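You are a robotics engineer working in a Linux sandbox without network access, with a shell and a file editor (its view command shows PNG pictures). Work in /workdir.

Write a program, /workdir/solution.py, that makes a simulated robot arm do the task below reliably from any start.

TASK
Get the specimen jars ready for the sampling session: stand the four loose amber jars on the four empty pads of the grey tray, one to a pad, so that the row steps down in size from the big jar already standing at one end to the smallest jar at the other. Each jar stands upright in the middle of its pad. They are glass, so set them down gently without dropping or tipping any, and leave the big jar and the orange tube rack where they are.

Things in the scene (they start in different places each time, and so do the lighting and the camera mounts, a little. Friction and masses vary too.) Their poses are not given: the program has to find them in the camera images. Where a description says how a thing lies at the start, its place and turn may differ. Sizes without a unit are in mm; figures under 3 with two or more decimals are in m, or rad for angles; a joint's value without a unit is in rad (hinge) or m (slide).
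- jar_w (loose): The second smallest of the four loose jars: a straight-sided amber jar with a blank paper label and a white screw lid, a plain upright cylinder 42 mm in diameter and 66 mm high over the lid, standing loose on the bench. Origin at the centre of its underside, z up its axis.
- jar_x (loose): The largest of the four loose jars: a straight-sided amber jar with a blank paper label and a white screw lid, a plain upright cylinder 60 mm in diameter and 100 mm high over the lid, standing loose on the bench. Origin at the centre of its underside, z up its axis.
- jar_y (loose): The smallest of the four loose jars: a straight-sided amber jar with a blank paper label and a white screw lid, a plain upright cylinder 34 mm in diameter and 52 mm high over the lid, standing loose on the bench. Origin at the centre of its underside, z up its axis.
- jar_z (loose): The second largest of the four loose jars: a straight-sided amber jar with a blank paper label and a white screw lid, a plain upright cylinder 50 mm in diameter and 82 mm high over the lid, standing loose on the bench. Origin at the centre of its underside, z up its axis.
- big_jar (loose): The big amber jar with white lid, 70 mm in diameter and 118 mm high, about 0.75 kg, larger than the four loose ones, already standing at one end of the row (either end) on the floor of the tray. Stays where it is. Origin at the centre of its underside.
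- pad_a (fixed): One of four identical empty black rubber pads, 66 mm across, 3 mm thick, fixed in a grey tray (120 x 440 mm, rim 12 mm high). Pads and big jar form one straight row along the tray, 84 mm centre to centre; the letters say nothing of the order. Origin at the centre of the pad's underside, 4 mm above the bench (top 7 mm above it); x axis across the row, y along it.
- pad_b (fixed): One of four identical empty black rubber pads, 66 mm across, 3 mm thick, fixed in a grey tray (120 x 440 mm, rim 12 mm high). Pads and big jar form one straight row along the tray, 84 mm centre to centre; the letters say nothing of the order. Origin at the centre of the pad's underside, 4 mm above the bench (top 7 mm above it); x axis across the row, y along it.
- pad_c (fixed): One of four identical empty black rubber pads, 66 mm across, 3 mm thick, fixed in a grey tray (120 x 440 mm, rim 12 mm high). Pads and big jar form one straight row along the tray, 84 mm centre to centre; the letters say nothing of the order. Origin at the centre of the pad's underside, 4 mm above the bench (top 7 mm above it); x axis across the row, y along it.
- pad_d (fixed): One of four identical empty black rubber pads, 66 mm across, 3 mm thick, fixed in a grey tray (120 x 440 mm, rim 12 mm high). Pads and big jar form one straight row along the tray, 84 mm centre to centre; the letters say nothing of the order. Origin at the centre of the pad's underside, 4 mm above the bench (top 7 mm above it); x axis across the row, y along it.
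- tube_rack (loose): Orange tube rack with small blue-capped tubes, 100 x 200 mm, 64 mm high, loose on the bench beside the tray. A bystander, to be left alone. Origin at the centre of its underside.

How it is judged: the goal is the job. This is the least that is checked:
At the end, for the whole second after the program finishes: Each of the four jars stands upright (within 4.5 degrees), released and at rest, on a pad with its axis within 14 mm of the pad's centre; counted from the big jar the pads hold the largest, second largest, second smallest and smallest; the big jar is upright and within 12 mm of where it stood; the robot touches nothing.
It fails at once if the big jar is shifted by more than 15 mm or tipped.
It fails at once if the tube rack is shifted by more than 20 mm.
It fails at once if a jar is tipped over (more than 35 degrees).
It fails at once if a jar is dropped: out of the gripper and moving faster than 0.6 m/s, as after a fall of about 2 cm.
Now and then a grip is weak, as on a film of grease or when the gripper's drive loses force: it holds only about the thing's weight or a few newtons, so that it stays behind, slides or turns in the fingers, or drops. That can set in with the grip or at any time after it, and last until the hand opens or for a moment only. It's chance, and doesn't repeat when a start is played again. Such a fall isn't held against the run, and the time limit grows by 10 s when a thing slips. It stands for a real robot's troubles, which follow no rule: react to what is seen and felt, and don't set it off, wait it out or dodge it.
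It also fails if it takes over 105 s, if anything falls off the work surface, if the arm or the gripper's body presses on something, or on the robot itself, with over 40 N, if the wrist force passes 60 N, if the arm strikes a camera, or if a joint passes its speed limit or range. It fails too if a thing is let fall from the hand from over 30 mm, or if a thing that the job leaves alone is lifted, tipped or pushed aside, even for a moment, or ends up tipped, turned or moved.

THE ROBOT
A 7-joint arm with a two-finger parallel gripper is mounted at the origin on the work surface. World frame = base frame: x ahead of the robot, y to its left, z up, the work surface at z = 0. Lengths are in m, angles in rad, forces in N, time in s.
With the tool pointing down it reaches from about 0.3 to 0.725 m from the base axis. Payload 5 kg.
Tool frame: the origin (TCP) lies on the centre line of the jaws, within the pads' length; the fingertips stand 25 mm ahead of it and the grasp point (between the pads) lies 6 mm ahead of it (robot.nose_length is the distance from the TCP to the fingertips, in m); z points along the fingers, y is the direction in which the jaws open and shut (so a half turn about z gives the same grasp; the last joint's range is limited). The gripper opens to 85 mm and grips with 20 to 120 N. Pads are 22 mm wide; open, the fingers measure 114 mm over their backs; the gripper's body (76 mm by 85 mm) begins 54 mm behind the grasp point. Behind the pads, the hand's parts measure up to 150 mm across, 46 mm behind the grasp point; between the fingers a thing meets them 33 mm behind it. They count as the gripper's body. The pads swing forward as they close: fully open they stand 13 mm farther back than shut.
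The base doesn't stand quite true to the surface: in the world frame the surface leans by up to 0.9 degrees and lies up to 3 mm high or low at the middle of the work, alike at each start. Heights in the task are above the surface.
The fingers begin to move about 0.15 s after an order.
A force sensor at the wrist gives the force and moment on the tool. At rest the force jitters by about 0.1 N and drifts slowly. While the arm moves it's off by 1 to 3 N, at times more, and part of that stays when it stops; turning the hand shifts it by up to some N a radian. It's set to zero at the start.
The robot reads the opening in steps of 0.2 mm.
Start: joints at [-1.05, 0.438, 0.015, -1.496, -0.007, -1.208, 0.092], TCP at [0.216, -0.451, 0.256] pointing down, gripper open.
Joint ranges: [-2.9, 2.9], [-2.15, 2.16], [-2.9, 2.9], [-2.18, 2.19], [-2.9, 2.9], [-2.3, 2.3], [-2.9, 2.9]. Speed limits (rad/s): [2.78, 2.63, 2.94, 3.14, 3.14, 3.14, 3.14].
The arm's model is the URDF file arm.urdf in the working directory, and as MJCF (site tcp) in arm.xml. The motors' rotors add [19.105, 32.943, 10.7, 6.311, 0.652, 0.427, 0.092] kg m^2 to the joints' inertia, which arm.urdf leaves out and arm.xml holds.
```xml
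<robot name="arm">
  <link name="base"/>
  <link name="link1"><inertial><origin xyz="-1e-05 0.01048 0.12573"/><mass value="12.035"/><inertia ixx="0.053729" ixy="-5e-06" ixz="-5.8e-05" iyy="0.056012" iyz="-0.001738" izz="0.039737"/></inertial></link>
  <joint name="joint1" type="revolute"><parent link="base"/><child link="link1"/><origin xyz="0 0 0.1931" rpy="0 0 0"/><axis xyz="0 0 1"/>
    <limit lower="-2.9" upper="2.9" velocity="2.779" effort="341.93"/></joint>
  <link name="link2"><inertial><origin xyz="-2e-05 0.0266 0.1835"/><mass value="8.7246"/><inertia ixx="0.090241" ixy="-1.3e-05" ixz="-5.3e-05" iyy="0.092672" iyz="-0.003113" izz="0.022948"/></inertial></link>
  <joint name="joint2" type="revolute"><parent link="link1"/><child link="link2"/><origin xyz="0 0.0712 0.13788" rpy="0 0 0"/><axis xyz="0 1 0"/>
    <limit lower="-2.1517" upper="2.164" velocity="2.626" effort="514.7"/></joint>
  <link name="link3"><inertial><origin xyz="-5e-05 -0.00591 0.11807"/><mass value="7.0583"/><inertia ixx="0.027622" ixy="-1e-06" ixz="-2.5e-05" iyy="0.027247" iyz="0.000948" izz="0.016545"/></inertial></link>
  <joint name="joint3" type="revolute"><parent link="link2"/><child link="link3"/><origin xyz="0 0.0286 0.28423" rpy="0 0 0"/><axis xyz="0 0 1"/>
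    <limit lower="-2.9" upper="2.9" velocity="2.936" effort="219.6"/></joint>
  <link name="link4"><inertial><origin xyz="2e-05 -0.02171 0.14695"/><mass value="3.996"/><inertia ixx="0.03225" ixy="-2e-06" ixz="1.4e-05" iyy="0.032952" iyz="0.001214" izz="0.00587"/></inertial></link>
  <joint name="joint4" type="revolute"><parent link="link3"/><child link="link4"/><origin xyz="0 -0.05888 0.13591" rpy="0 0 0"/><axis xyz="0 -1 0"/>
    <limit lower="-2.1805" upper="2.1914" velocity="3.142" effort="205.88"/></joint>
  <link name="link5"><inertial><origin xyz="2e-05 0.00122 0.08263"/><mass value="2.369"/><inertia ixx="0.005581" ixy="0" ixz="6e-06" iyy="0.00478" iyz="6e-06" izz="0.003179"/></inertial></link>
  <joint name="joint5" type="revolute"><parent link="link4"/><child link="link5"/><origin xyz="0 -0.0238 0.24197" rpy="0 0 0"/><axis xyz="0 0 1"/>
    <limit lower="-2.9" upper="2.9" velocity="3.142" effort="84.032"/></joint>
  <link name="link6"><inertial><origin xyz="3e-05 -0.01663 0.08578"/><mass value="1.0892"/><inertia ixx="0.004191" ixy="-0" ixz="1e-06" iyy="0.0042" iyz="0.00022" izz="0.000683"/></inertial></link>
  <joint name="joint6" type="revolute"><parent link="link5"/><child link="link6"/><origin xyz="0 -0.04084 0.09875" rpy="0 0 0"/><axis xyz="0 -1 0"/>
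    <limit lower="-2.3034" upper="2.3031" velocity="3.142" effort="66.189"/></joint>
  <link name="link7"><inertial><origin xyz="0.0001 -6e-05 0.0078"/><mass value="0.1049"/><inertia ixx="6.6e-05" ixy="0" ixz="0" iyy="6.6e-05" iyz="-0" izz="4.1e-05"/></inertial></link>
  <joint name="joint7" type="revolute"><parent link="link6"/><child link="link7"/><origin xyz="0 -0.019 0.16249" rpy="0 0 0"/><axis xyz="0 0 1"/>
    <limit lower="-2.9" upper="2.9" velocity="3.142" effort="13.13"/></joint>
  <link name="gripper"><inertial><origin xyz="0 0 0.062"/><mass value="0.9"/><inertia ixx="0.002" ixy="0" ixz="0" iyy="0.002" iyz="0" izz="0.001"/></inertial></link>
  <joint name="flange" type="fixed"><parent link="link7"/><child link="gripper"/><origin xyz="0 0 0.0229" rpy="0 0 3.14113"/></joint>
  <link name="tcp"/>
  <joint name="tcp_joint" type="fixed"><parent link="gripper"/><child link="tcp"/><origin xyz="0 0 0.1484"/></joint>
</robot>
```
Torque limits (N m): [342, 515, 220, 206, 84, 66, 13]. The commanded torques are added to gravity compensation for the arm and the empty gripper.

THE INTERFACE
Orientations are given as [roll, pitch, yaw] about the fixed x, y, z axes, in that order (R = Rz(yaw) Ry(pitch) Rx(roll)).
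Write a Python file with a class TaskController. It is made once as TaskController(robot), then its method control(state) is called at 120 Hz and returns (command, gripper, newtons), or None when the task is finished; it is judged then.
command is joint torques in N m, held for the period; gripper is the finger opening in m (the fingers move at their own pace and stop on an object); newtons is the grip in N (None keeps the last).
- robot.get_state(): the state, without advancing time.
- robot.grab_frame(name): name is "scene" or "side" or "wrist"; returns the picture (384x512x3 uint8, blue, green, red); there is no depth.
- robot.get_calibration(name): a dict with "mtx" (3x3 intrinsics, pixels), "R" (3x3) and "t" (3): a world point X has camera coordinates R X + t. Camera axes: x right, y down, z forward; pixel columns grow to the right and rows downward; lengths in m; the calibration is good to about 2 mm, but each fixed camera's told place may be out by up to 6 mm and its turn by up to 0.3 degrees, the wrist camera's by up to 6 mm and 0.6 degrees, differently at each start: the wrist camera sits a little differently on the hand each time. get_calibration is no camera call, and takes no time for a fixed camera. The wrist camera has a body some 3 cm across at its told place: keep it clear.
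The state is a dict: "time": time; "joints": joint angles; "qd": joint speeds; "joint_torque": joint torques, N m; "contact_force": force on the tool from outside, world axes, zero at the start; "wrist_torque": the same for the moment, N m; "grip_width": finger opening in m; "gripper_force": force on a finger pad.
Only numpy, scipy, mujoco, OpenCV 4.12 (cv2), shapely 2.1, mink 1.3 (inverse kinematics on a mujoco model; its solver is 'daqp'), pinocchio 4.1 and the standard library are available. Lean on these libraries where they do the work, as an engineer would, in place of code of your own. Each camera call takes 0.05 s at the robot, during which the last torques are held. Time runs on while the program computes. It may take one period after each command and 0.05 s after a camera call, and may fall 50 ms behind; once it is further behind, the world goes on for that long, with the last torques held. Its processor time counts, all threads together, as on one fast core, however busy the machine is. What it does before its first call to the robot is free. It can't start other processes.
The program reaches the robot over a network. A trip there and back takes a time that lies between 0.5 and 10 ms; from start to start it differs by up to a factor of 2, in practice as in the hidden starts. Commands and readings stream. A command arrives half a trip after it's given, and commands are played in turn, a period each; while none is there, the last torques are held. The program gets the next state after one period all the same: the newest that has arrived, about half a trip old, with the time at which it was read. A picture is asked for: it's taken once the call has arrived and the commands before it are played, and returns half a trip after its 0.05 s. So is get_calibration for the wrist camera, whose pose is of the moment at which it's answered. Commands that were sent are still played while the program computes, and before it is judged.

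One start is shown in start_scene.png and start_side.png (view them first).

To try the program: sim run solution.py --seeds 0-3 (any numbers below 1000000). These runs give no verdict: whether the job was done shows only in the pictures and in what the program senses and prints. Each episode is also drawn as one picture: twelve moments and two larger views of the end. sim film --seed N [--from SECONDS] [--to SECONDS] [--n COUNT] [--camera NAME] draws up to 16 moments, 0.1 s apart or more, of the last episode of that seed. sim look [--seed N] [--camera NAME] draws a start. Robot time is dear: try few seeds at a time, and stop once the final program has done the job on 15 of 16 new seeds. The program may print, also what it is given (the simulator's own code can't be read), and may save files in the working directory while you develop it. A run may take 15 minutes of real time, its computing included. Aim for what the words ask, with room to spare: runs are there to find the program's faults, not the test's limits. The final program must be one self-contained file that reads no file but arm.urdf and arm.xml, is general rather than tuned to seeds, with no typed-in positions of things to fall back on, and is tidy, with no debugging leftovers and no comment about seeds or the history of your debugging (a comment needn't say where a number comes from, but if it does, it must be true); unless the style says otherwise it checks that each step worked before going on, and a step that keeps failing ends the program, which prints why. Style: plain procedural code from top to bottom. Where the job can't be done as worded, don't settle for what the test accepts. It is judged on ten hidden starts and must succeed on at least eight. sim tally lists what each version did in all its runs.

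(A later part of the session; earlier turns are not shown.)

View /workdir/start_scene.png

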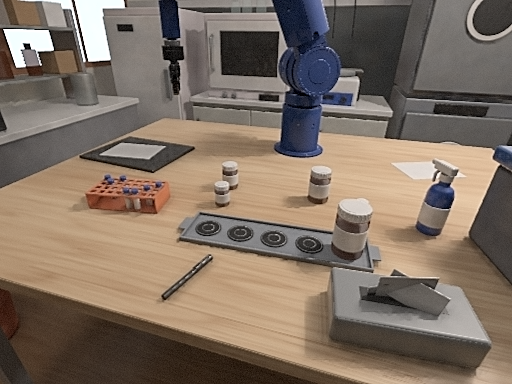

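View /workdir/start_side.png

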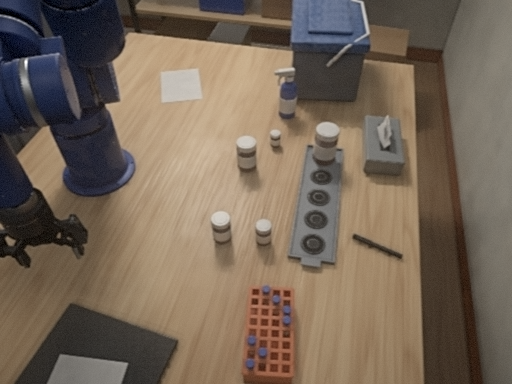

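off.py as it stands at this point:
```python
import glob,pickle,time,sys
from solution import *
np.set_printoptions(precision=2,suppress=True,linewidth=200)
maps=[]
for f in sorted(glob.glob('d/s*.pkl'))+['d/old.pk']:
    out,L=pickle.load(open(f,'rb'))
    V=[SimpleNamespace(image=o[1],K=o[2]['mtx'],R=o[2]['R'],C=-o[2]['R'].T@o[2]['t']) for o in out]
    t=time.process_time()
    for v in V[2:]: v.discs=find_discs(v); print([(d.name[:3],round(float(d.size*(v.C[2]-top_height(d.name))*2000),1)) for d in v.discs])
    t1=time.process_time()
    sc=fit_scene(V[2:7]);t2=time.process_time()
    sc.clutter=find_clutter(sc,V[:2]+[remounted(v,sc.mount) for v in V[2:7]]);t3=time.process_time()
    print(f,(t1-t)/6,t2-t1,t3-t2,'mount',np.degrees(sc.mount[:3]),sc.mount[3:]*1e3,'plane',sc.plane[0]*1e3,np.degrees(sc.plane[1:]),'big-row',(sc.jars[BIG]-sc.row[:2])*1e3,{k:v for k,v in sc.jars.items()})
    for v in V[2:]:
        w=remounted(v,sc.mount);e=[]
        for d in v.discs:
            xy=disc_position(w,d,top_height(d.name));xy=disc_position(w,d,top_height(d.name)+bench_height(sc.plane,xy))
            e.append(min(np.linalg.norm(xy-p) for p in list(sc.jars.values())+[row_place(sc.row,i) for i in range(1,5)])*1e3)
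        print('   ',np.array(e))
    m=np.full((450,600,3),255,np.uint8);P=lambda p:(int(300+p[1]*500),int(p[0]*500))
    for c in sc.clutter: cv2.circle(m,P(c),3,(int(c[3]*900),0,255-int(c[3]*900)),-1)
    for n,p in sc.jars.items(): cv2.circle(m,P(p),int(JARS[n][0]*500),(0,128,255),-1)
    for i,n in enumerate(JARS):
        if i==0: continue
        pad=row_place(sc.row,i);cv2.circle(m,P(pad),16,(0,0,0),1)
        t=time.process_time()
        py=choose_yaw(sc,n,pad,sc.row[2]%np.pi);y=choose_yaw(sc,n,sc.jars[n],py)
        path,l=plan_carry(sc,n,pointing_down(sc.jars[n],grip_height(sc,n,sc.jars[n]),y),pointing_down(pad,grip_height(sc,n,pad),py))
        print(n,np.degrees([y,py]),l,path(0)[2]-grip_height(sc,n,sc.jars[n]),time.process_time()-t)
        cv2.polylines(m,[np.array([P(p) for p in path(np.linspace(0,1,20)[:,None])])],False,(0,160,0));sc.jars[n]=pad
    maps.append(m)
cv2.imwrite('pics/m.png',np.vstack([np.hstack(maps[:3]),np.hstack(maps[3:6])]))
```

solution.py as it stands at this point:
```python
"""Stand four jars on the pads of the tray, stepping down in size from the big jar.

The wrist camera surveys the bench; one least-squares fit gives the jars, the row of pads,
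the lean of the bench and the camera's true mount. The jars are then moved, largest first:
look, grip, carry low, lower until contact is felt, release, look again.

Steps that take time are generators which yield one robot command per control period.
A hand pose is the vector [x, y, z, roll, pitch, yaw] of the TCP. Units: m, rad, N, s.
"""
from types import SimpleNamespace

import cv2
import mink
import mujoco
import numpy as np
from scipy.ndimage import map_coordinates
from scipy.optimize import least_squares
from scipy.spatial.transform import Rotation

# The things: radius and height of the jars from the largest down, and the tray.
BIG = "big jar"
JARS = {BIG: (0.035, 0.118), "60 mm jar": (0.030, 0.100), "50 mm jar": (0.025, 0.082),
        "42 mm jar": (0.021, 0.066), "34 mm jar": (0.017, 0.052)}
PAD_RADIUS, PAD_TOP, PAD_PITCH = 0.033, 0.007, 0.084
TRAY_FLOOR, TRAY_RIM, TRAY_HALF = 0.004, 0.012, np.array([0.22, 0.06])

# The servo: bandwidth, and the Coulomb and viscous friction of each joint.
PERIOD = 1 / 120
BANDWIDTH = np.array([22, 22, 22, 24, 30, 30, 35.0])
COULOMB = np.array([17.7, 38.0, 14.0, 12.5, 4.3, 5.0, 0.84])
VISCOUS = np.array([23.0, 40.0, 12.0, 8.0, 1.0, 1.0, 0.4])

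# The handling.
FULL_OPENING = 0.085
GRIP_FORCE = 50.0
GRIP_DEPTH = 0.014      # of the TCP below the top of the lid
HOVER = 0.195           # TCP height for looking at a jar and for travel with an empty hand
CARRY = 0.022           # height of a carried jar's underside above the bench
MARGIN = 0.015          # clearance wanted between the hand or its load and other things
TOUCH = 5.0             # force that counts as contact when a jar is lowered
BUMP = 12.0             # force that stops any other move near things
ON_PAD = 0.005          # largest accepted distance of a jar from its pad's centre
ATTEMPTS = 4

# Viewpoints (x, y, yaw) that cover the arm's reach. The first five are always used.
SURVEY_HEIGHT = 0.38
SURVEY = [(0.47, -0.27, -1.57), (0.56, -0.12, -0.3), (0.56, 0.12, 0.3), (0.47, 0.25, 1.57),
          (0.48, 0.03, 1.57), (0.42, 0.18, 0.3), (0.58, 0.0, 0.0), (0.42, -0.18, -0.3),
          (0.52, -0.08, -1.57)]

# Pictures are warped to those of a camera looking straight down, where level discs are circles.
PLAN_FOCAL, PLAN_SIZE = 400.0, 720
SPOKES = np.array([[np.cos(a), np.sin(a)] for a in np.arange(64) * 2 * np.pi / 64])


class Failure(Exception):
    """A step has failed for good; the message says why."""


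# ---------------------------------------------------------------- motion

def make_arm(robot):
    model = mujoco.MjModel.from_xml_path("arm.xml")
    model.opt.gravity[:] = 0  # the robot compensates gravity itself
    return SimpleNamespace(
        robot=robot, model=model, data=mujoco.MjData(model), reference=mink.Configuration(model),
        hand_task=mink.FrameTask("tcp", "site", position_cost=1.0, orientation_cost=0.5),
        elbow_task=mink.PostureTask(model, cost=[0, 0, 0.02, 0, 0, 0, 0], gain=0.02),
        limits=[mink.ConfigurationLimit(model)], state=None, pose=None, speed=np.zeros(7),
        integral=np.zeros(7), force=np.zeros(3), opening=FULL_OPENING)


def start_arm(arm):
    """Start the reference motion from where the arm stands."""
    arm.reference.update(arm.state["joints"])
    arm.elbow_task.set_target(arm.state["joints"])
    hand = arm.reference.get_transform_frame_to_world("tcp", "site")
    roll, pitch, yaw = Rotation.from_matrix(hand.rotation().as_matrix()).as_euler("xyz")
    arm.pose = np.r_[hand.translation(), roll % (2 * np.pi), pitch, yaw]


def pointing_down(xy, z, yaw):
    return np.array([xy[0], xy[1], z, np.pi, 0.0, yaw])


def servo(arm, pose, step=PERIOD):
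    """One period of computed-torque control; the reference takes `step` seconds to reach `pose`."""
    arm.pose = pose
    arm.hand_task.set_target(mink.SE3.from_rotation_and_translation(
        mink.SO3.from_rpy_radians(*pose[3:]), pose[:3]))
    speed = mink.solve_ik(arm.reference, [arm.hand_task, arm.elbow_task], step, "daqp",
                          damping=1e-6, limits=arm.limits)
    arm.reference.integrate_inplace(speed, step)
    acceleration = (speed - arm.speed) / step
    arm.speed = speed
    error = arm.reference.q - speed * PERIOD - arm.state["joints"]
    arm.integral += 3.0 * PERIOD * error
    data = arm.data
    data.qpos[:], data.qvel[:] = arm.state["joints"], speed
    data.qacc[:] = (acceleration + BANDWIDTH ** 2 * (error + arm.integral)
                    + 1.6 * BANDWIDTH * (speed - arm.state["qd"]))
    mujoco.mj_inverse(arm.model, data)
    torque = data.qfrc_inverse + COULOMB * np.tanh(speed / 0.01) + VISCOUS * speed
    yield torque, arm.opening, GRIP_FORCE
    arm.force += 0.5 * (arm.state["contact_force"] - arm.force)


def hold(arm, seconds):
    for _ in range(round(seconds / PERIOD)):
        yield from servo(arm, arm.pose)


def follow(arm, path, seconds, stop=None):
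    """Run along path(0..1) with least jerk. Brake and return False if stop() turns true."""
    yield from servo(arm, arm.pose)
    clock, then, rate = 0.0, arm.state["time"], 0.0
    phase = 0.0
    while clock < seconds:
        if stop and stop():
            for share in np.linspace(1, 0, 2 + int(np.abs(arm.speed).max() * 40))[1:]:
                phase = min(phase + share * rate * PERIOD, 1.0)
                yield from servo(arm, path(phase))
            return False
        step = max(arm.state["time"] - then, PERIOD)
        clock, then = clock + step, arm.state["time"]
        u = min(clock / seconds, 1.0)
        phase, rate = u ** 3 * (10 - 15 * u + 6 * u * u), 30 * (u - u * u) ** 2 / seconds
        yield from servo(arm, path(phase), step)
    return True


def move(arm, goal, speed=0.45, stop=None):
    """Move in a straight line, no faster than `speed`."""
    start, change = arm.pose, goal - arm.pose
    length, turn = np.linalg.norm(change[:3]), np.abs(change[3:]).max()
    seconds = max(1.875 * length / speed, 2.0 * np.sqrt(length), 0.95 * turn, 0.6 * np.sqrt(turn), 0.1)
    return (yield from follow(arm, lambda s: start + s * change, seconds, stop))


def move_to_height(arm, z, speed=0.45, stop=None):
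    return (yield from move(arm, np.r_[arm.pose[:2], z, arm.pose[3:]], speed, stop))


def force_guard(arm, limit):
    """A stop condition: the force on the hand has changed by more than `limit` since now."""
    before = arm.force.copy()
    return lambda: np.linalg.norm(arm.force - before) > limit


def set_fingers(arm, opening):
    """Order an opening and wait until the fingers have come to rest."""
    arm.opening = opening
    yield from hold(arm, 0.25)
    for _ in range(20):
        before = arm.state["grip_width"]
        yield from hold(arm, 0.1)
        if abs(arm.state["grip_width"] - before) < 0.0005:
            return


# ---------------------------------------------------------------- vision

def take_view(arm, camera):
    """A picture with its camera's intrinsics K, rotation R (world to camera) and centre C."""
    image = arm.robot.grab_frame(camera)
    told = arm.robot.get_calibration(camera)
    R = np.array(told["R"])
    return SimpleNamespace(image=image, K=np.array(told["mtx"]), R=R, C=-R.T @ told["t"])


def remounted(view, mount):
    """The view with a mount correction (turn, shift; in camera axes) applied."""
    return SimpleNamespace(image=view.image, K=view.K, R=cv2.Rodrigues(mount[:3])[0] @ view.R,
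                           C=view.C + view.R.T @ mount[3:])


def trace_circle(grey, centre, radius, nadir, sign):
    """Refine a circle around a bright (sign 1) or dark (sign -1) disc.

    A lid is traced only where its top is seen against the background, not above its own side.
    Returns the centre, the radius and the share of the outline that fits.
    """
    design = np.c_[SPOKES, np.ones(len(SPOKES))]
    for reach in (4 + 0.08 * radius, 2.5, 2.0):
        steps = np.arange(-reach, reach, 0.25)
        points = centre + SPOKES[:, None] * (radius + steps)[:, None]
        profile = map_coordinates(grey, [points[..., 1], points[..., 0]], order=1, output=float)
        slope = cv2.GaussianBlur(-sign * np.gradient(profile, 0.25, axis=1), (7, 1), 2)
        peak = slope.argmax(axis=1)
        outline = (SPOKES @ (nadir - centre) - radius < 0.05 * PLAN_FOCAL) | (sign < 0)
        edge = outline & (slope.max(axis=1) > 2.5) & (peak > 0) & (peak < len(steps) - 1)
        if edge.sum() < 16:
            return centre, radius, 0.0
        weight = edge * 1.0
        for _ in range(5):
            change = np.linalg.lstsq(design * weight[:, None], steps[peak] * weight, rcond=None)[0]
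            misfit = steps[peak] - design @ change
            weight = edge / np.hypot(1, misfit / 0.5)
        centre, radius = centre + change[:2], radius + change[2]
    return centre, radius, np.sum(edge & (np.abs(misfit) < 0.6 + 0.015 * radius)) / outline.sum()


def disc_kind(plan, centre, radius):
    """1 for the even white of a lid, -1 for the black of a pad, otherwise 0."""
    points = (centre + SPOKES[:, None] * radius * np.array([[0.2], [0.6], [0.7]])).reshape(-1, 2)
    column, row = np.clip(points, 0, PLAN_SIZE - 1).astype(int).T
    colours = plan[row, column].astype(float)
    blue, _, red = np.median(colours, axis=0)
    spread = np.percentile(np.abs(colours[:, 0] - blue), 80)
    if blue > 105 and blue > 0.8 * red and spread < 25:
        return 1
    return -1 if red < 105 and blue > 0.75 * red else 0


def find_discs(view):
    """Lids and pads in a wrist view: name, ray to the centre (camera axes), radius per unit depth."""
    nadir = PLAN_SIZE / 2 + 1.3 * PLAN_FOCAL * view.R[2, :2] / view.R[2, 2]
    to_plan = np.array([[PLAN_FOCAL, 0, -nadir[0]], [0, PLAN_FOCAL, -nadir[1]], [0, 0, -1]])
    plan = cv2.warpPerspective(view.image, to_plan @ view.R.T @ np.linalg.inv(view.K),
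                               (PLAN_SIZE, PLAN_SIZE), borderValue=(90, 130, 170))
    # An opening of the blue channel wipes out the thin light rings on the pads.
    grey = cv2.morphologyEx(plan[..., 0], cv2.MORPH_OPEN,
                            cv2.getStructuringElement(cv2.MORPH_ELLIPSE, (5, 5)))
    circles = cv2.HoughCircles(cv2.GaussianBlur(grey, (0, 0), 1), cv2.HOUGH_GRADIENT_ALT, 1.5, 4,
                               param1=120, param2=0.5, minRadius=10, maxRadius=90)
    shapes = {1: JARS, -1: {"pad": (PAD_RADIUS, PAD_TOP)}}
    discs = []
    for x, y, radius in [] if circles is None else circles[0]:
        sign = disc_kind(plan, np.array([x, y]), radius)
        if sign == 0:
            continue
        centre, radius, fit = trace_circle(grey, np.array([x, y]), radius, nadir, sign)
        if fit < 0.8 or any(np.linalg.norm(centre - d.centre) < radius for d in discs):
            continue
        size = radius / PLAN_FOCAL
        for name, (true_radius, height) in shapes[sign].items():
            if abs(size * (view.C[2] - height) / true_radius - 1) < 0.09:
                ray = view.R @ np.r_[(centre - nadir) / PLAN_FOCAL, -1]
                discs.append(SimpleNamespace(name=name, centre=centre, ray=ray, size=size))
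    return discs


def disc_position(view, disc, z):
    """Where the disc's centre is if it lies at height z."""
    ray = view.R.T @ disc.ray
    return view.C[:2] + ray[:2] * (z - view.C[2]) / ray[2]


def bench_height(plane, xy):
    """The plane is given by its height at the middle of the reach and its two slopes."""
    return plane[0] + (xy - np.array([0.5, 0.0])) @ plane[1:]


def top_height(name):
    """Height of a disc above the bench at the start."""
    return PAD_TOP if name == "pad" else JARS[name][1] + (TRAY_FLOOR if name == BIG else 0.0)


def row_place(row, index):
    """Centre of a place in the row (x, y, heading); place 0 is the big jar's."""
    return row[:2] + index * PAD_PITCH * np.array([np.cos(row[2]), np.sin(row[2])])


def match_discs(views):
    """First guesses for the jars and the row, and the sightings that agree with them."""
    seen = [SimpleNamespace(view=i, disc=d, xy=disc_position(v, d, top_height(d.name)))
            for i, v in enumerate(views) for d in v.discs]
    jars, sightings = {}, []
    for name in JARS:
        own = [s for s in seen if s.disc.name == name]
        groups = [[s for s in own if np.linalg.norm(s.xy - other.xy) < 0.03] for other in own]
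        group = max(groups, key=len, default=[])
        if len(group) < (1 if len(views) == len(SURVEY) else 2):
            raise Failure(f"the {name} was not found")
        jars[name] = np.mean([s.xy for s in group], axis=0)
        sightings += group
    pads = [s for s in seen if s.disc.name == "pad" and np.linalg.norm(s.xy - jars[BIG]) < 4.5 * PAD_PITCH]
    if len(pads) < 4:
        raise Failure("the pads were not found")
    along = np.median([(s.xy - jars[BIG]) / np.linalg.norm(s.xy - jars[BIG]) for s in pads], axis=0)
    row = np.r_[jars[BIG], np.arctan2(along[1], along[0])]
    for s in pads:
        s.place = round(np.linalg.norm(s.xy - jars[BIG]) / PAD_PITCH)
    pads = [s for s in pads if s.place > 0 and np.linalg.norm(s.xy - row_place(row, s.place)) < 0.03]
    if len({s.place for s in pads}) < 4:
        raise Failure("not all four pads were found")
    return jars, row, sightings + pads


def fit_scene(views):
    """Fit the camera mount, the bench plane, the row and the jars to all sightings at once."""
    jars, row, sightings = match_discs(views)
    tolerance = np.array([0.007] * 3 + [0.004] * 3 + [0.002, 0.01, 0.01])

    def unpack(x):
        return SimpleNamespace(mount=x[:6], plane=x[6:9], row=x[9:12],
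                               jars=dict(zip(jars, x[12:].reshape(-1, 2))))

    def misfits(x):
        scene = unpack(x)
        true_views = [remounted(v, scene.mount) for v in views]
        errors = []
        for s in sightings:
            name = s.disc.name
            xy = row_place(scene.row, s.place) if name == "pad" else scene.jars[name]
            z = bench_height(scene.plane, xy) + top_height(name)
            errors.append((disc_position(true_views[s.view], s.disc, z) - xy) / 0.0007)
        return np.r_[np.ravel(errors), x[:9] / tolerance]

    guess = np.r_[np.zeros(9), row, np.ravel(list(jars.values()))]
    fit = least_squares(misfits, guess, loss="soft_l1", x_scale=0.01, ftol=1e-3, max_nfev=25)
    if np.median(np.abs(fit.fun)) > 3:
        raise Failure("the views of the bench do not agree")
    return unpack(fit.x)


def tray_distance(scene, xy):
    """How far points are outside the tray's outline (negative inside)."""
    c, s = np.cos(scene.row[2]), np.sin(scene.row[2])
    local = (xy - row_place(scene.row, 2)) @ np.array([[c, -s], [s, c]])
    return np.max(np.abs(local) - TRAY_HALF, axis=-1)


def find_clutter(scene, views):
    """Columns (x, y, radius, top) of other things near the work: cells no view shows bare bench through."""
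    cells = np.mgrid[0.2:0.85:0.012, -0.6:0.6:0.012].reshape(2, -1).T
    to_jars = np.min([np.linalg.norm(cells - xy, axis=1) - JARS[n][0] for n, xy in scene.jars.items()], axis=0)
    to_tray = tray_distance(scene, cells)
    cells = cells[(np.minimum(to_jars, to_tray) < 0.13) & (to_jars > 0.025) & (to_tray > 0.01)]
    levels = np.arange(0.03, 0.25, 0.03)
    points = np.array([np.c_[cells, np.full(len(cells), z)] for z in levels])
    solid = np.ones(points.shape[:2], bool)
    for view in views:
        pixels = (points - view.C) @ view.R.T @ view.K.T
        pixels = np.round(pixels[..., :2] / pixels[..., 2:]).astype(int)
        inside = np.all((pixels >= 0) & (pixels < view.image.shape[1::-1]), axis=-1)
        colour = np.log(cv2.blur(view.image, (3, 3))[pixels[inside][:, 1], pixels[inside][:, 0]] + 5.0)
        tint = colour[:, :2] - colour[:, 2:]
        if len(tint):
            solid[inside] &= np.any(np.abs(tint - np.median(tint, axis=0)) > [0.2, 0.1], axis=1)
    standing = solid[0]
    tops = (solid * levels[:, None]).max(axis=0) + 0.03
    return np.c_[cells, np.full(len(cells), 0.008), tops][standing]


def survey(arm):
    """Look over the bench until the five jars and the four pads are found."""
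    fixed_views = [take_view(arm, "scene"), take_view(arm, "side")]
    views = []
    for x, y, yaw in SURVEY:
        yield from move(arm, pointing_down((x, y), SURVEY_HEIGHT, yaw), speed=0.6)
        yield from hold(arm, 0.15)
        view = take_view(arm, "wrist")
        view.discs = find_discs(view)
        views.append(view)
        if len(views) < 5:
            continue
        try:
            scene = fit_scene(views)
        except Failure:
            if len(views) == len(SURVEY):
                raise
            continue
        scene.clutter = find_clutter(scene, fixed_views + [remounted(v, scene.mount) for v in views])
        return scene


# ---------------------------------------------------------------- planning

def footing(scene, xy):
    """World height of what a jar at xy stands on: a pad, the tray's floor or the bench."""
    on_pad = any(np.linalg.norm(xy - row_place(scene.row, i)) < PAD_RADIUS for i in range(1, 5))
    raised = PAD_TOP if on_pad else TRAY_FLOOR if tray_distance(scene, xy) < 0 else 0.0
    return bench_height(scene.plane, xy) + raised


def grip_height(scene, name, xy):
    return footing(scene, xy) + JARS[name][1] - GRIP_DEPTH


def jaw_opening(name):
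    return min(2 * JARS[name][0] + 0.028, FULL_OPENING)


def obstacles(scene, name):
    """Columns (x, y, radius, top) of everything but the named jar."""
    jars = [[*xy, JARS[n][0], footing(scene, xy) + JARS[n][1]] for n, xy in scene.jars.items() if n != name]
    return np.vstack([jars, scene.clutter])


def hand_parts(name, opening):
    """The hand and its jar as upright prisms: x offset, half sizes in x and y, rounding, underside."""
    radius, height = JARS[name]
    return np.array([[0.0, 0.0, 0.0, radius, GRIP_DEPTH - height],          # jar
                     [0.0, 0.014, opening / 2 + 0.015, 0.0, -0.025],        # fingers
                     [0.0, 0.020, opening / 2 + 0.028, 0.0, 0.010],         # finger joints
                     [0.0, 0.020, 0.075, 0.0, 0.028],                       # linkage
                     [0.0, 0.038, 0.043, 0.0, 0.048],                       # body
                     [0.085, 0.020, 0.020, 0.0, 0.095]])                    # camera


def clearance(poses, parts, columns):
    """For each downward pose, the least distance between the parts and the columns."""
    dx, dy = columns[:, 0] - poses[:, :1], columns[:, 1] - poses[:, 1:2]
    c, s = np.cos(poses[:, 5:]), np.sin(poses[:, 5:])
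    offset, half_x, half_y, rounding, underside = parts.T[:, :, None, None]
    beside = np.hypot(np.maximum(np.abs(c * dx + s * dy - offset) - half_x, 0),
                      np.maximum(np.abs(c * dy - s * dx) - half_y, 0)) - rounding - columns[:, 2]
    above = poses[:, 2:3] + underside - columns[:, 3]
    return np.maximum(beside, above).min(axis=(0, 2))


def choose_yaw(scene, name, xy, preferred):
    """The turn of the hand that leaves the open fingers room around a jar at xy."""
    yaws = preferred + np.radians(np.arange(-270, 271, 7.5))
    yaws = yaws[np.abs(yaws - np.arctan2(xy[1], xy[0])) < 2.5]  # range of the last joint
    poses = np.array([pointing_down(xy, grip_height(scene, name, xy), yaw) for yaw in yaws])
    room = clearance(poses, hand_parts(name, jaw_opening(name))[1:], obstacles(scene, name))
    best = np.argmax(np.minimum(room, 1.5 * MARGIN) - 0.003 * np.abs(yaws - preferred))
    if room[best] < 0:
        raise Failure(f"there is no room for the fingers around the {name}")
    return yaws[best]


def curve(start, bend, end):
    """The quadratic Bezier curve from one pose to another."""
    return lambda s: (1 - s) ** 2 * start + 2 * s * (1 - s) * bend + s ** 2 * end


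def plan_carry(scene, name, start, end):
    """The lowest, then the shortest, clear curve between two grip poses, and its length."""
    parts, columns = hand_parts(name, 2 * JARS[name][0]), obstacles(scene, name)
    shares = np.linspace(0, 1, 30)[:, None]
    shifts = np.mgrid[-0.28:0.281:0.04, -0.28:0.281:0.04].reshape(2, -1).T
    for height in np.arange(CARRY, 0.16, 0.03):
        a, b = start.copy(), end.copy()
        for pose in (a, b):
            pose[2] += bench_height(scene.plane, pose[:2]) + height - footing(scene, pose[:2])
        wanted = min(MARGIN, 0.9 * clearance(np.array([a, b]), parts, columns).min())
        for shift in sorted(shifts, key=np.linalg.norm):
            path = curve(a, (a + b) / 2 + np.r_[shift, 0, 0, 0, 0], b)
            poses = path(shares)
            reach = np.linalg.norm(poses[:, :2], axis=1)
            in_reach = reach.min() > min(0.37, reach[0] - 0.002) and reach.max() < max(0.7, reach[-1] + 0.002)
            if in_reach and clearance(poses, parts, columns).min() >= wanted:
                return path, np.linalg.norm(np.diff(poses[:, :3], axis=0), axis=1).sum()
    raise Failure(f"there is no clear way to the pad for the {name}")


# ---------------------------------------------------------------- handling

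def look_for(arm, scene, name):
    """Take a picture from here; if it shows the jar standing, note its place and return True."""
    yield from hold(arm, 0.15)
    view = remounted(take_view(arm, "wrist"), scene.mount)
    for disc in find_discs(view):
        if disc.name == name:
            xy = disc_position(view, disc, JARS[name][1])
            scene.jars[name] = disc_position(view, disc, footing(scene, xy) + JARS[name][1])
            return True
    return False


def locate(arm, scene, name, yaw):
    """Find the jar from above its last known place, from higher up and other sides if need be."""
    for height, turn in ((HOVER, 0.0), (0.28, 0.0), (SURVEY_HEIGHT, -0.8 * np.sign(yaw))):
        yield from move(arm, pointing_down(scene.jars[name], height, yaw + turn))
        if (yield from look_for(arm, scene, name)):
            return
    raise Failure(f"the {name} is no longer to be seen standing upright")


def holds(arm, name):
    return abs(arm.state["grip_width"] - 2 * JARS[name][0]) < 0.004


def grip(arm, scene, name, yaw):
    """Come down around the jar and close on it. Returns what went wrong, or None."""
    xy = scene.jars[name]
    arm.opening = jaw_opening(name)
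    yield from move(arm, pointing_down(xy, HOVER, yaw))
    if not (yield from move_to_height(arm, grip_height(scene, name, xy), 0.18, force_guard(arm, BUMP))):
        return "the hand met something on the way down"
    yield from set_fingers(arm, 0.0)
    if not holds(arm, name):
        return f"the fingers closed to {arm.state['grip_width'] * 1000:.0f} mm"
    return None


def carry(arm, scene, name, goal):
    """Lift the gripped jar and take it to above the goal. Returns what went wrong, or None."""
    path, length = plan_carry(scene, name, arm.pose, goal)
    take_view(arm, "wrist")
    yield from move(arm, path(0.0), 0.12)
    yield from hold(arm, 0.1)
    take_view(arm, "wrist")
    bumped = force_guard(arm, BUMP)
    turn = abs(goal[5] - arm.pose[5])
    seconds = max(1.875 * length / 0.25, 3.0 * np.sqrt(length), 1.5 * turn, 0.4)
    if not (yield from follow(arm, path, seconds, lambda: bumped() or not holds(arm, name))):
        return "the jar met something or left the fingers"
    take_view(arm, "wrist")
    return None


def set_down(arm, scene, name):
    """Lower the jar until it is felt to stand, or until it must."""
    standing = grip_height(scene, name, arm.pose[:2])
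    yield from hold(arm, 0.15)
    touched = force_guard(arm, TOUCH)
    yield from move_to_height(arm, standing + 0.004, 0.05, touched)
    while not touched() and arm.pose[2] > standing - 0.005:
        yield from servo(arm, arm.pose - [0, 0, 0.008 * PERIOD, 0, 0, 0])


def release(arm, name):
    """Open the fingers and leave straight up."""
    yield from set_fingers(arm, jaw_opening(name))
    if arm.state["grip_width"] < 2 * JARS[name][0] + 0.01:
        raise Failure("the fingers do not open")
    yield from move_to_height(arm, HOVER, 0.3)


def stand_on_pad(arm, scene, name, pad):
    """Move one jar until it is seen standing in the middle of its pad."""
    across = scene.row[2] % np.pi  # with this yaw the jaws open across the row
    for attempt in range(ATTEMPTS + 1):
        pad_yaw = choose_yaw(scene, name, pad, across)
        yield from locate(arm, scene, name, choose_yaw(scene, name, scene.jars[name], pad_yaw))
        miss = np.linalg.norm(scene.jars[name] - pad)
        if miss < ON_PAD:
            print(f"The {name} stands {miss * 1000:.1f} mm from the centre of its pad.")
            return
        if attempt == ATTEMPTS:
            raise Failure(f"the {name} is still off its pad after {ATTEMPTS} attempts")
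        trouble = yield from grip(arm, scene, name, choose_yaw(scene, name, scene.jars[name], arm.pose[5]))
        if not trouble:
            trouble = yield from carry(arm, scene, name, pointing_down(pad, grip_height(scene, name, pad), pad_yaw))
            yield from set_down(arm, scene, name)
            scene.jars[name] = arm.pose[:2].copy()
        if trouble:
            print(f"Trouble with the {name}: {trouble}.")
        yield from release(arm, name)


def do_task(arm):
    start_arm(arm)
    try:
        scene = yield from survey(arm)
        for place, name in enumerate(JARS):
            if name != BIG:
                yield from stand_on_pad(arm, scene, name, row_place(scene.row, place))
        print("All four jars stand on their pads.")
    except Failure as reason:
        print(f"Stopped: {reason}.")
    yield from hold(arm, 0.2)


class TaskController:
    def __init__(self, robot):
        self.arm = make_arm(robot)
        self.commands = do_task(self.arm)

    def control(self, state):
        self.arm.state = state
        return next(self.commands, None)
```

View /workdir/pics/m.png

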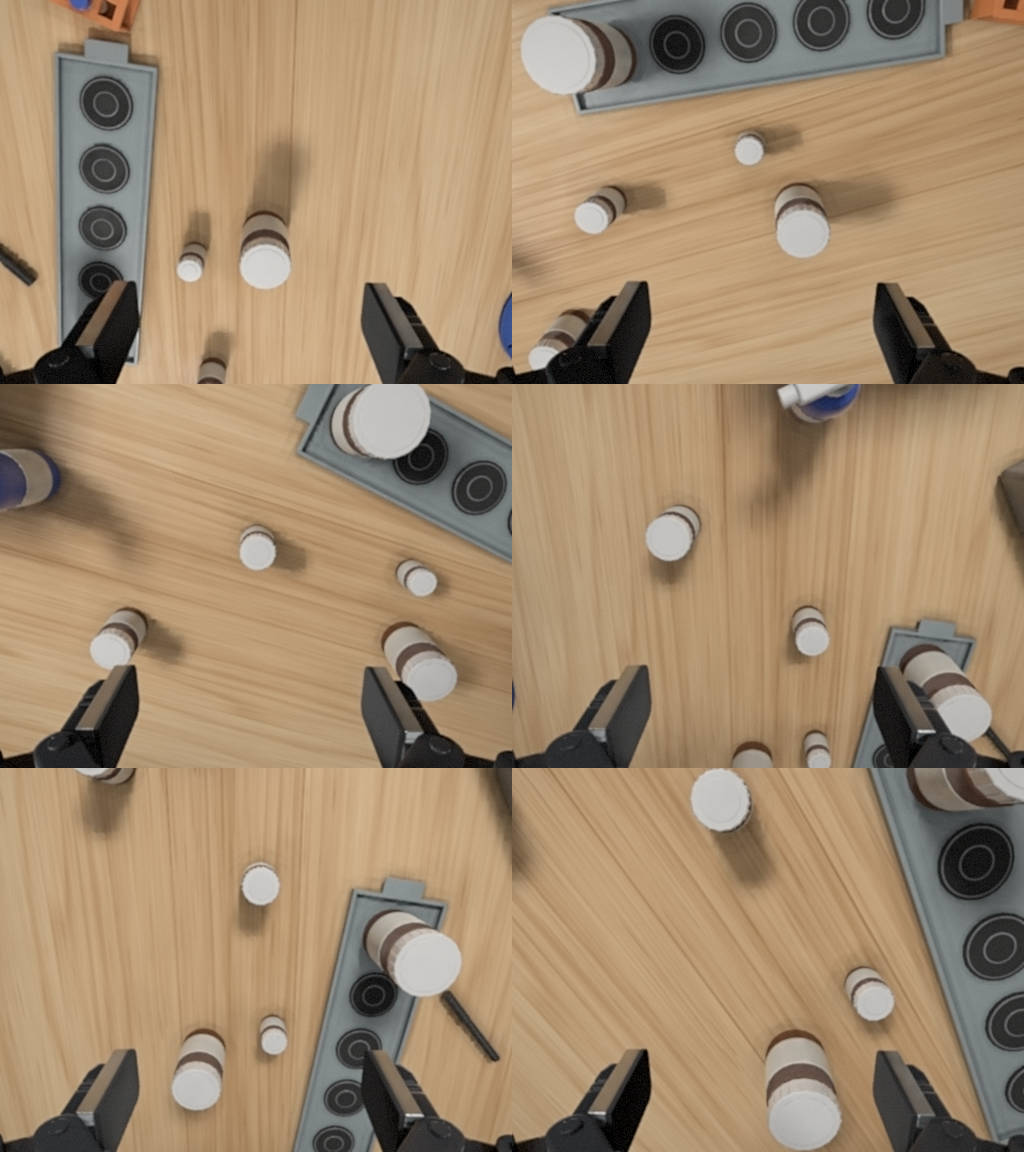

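```bash
cd /workdir; python3 - <<'E'
s=open('solution.py').read()
def rep(a,b):
    global s
    assert s.count(a)==1,a
    s=s.replace(a,b)
i=s.index("# Viewpoints");j=s.index("# Pictures are warped")
s=s[:i]+'''# Viewpoints (x, y, pitch, yaw) that cover the arm's reach; the last ones are used only if need be.
SURVEY_HEIGHT = 0.38
SURVEY = [(0.47, -0.27, 0.0, -1.57), (0.52, -0.13, 0.0, -0.3), (0.57, -0.11, -0.3, 0.0),
          (0.57, 0.11, -0.3, 0.0), (0.52, 0.14, 0.0, 0.3), (0.47, 0.25, 0.0, 1.57),
          (0.48, 0.03, 0.0, 1.57), (0.44, 0.2, -0.2, 0.3), (0.44, -0.2, -0.2, -0.3),
          (0.52, -0.06, 0.0, -1.57)]
USUAL_VIEWS = 7

'''+s[j:]
rep("""    for x, y, yaw in SURVEY:
        yield from move(arm, pointing_down((x, y), SURVEY_HEIGHT, yaw), speed=0.6)""","""    for x, y, pitch, yaw in SURVEY:
        yield from move(arm, np.array([x, y, SURVEY_HEIGHT, np.pi, pitch, yaw]), speed=0.6)""")
rep("len(views) < 5","len(views) < USUAL_VIEWS")
rep("PAD_RADIUS, PAD_TOP,","LID_INSET = 0.0014      # a lid's top is seen this much smaller in radius than its jar\nPAD_RADIUS, PAD_TOP,")
rep("""    shapes = {1: JARS, -1: {"pad": (PAD_RADIUS, PAD_TOP)}}""","""    shapes = {1: {name: (r - LID_INSET, h) for name, (r, h) in JARS.items()},
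              -1: {"pad": (PAD_RADIUS, PAD_TOP)}}""")
rep("""def servo(""",'''def within_reach(xy, z):
    """The point drawn in towards the base as far as a downward hand at height z needs."""
    limit = np.sqrt(ARM_SPAN ** 2 - z ** 2)
    return xy * min(1.0, limit / np.linalg.norm(xy))


def servo(''')
rep("# The handling.","ARM_SPAN = 0.752        # shoulder to wrist with the elbow still bent\n\n# The handling.")
rep("0.4])\n\nARM_SPAN","0.4])\nARM_SPAN")
rep("pointing_down(scene.jars[name], height, yaw + turn)","pointing_down(within_reach(scene.jars[name], height), height, yaw + turn)")
rep("HOVER = 0.195 ","HOVER = 0.18  ")
rep("def make_arm(robot):\n","def make_arm(robot):\n    cv2.setNumThreads(1)\n")
open('solution.py','w').write(s)
E
sed -i 's/^from solution import \*/from solution import *\nimport solution; solution.SURVEY=SURVEY[:5]; cv2.setNumThreads(1)/' off.py
OMP_NUM_THREADS=1 OPENBLAS_NUM_THREADS=1 python3 off.py | tail -n +30
```

View /workdir/pics/m.png

```text
    [0.09 0.15 0.59 0.71]
60 mm jar [91.69 91.69] 0.2645292970892549 0.022000000000000006 0.003647720000000021
50 mm jar [91.69 91.69] 0.17858037692951836 0.022000000000000006 0.003701369999999926
42 mm jar [91.69 91.69] 0.37773230085582143 0.022000000000000006 0.01201223000000029
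34 mm jar [91.69 91.69] 0.20807727168182852 0.022 0.003720019999999824
[('60 ', 55.9), ('34 ', 31.7)]
[('pad', 65.1), ('60 ', 56.3), ('big', 66.8), ('34 ', 31.9), ('pad', 65.3)]
[('pad', 65.3), ('pad', 64.8), ('pad', 64.8), ('pad', 65.0), ('42 ', 38.2), ('60 ', 56.7), ('50 ', 46.5), ('34 ', 31.3)]
[('pad', 65.1), ('pad', 65.0), ('42 ', 39.2), ('50 ', 47.5)]
[('pad', 65.4), ('pad', 65.1), ('pad', 64.6), ('60 ', 57.4), ('34 ', 31.7)]
[('pad', 64.3), ('pad', 64.0), ('60 ', 56.5)]
d/s213462839.pkl 0.128237805 0.07523515000000014 0.012717649999999914 mount [ 0.14 -0.05  0.18] [-2.31  4.44 -2.65] plane -0.8372583518782842 [-0.83 -0.17] big-row [1.39 0.67] {'big jar': array([ 0.64, -0.14]), '60 mm jar': array([ 0.49, -0.1 ]), '50 mm jar': array([0.39, 0.19]), '42 mm jar': array([0.47, 0.23]), '34 mm jar': array([ 0.53, -0.19])}
    [0.22 0.42]
    [0.15 0.08 0.   0.45 0.2 ]
    [0.16 0.05 0.12 0.13 0.16 0.27 0.3  0.11]
    [0.1  0.14 0.16 0.3 ]
    [0.06 0.04 0.1  0.12 0.1 ]
    [0.34 0.21 0.55]
60 mm jar [92.3 92.3] 0.1582816451878624 0.022000000000000006 0.004633590000000076
50 mm jar [62.3 92.3] 0.2911398878307265 0.022000000000000006 0.00415715999999966
42 mm jar [92.3 92.3] 0.2027498796472914 0.021999999999999992 0.004292470000000215
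34 mm jar [69.8 92.3] 0.4681288418213762 0.022 0.03490797999999984
[('pad', 64.7), ('pad', 65.2), ('pad', 65.2), ('pad', 65.0), ('42 ', 39.0), ('60 ', 56.6)]
[('pad', 65.0), ('pad', 64.7), ('pad', 64.5), ('pad', 65.0), ('60 ', 56.5), ('34 ', 32.0), ('42 ', 37.9)]
[('pad', 64.5), ('pad', 65.0), ('pad', 64.7), ('big', 66.2), ('pad', 65.1), ('34 ', 31.0)]
[('50 ', 46.6), ('big', 66.5), ('pad', 65.5), ('34 ', 30.8)]
[('pad', 64.5), ('pad', 64.6), ('pad', 65.1), ('pad', 65.1), ('60 ', 56.7), ('42 ', 38.8), ('34 ', 31.0)]
[('pad', 64.3), ('pad', 64.1), ('pad', 63.6), ('60 ', 56.0), ('42 ', 38.3), ('34 ', 30.5)]
d/s213462887.pkl 0.12698206 0.06552100000000038 0.012270219999999554 mount [-0.1  -0.04 -0.39] [-0.45  3.01 -5.53] plane -1.1006078585830612 [-0.77 -0.26] big-row [0.87 0.27] {'big jar': array([0.58, 0.19]), '60 mm jar': array([ 0.47, -0.11]), '50 mm jar': array([0.38, 0.23]), '42 mm jar': array([ 0.39, -0.15]), '34 mm jar': array([0.44, 0.16])}
    [0.15 0.08 0.06 0.06 0.13 0.28]
    [0.13 0.03 0.12 0.11 0.22 0.33 0.22]
    [0.01 0.29 0.13 0.23 0.11 0.12]
    [0.   0.24 0.27 0.04]
    [0.06 0.05 0.05 0.1  0.06 0.08 0.24]
    [0.44 0.34 0.3  0.19 0.22 0.23]
60 mm jar [71.76 94.26] 0.2540619047180867 0.022000000000000006 0.0033050599999997488
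50 mm jar [94.26 94.26] 0.37215802322459723 0.021999999999999992 0.013945759999999474
42 mm jar [94.26 94.26] 0.22922991268574866 0.022000000000000006 0.0034898800000000563
34 mm jar [94.26 94.26] 0.37886333180667897 0.022 0.008585149999999153
[('big', 68.8), ('pad', 66.7), ('pad', 66.5), ('60 ', 58.0), ('50 ', 47.9)]
[('pad', 66.0), ('pad', 65.9), ('pad', 65.9), ('pad', 65.7), ('60 ', 57.2), ('50 ', 46.6)]
[('pad', 65.8), ('pad', 65.5), ('pad', 66.4), ('60 ', 56.8), ('42 ', 39.6)]
[('pad', 66.2), ('42 ', 40.0), ('34 ', 31.9)]
[('pad', 66.7), ('pad', 66.7), ('pad', 66.2), ('pad', 65.8), ('60 ', 57.3), ('42 ', 39.8), ('50 ', 47.3), ('34 ', 31.2)]
[('pad', 65.8), ('pad', 65.3), ('60 ', 57.2), ('50 ', 47.7), ('34 ', 30.6)]
d/s213473250.pkl 0.1167907864999999 0.048147740000000105 0.012724500000000027 mount [-0.1  -0.1  -0.22] [-2.03 -0.38  1.18] plane 0.2965077842713418 [-0.72 -0.36] big-row [-0.03  0.02] {'big jar': array([ 0.64, -0.28]), '60 mm jar': array([ 0.54, -0.06]), '50 mm jar': array([ 0.43, -0.15]), '42 mm jar': array([0.57, 0.16]), '34 mm jar': array([0.43, 0.16])}
    [0.   0.17 0.24 0.18 0.14]
    [0.08 0.14 0.09 0.06 0.09 0.25]
    [0.05 0.01 0.42 0.26 0.27]
    [0.06 0.16 0.23]
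    [0.16 0.11 0.15 0.07 0.08 0.12 0.2  0.23]
    [0.48 0.26 0.49 0.68 0.3 ]
60 mm jar [83.41 83.41] 0.1734843780040436 0.021999999999999992 0.0039822300000000865
50 mm jar [83.41 83.41] 0.2332572245964344 0.022000000000000006 0.003975429999999669
42 mm jar [83.41 83.41] 0.21597553440406927 0.021999999999999992 0.003890629999999895
34 mm jar [83.41 83.41] 0.2738168894151388 0.022 0.004177340000000029
[('pad', 65.4), ('pad', 65.3), ('50 ', 46.8), ('42 ', 38.8), ('34 ', 30.2)]
[('pad', 65.7), ('pad', 65.6), ('pad', 65.4), ('pad', 65.6), ('50 ', 46.8), ('34 ', 31.1)]
[('60 ', 55.7), ('50 ', 47.2)]
[('pad', 66.4), ('big', 66.7), ('pad', 66.2), ('pad', 65.9), ('pad', 65.2), ('50 ', 47.4), ('34 ', 31.6)]
[('pad', 65.5), ('pad', 65.6), ('pad', 65.2), ('50 ', 46.6)]
[('pad', 65.8), ('pad', 65.8), ('pad', 65.6), ('50 ', 47.5), ('34 ', 31.1)]
d/old.pk 0.12459827500000002 0.06166361000000009 0.013752479999999956 mount [-0.12 -0.14 -0.29] [ 3.13 -1.21 -1.84] plane -0.2999584980029327 [-0.48 -0.14] big-row [0.43 0.73] {'big jar': array([0.64, 0.1 ]), '60 mm jar': array([0.39, 0.31]), '50 mm jar': array([ 0.48, -0.01]), '42 mm jar': array([ 0.34, -0.35]), '34 mm jar': array([ 0.43, -0.19])}
    [0.2  0.06 0.05 0.01 0.24]
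    [0.09 0.07 0.08 0.04 0.14 0.15]
    [0.   0.02]
    [0.04 0.   0.08 0.12 0.14 0.09 0.1 ]
    [0.04 0.12 0.11 0.1 ]
    [0.22 0.2  0.28 0.27 0.98]
60 mm jar [77.26 77.26] 0.4065535268440596 0.021999999999999992 0.020886299999999913
50 mm jar [77.26 77.26] 0.13368703419063077 0.021999999999999992 0.004485659999999392
42 mm jar [77.26 77.26] 0.31800686406740447 0.021999999999999992 0.005290760000000283
34 mm jar [77.26 77.26] 0.13655948789401218 0.022 0.004612379999999305
```

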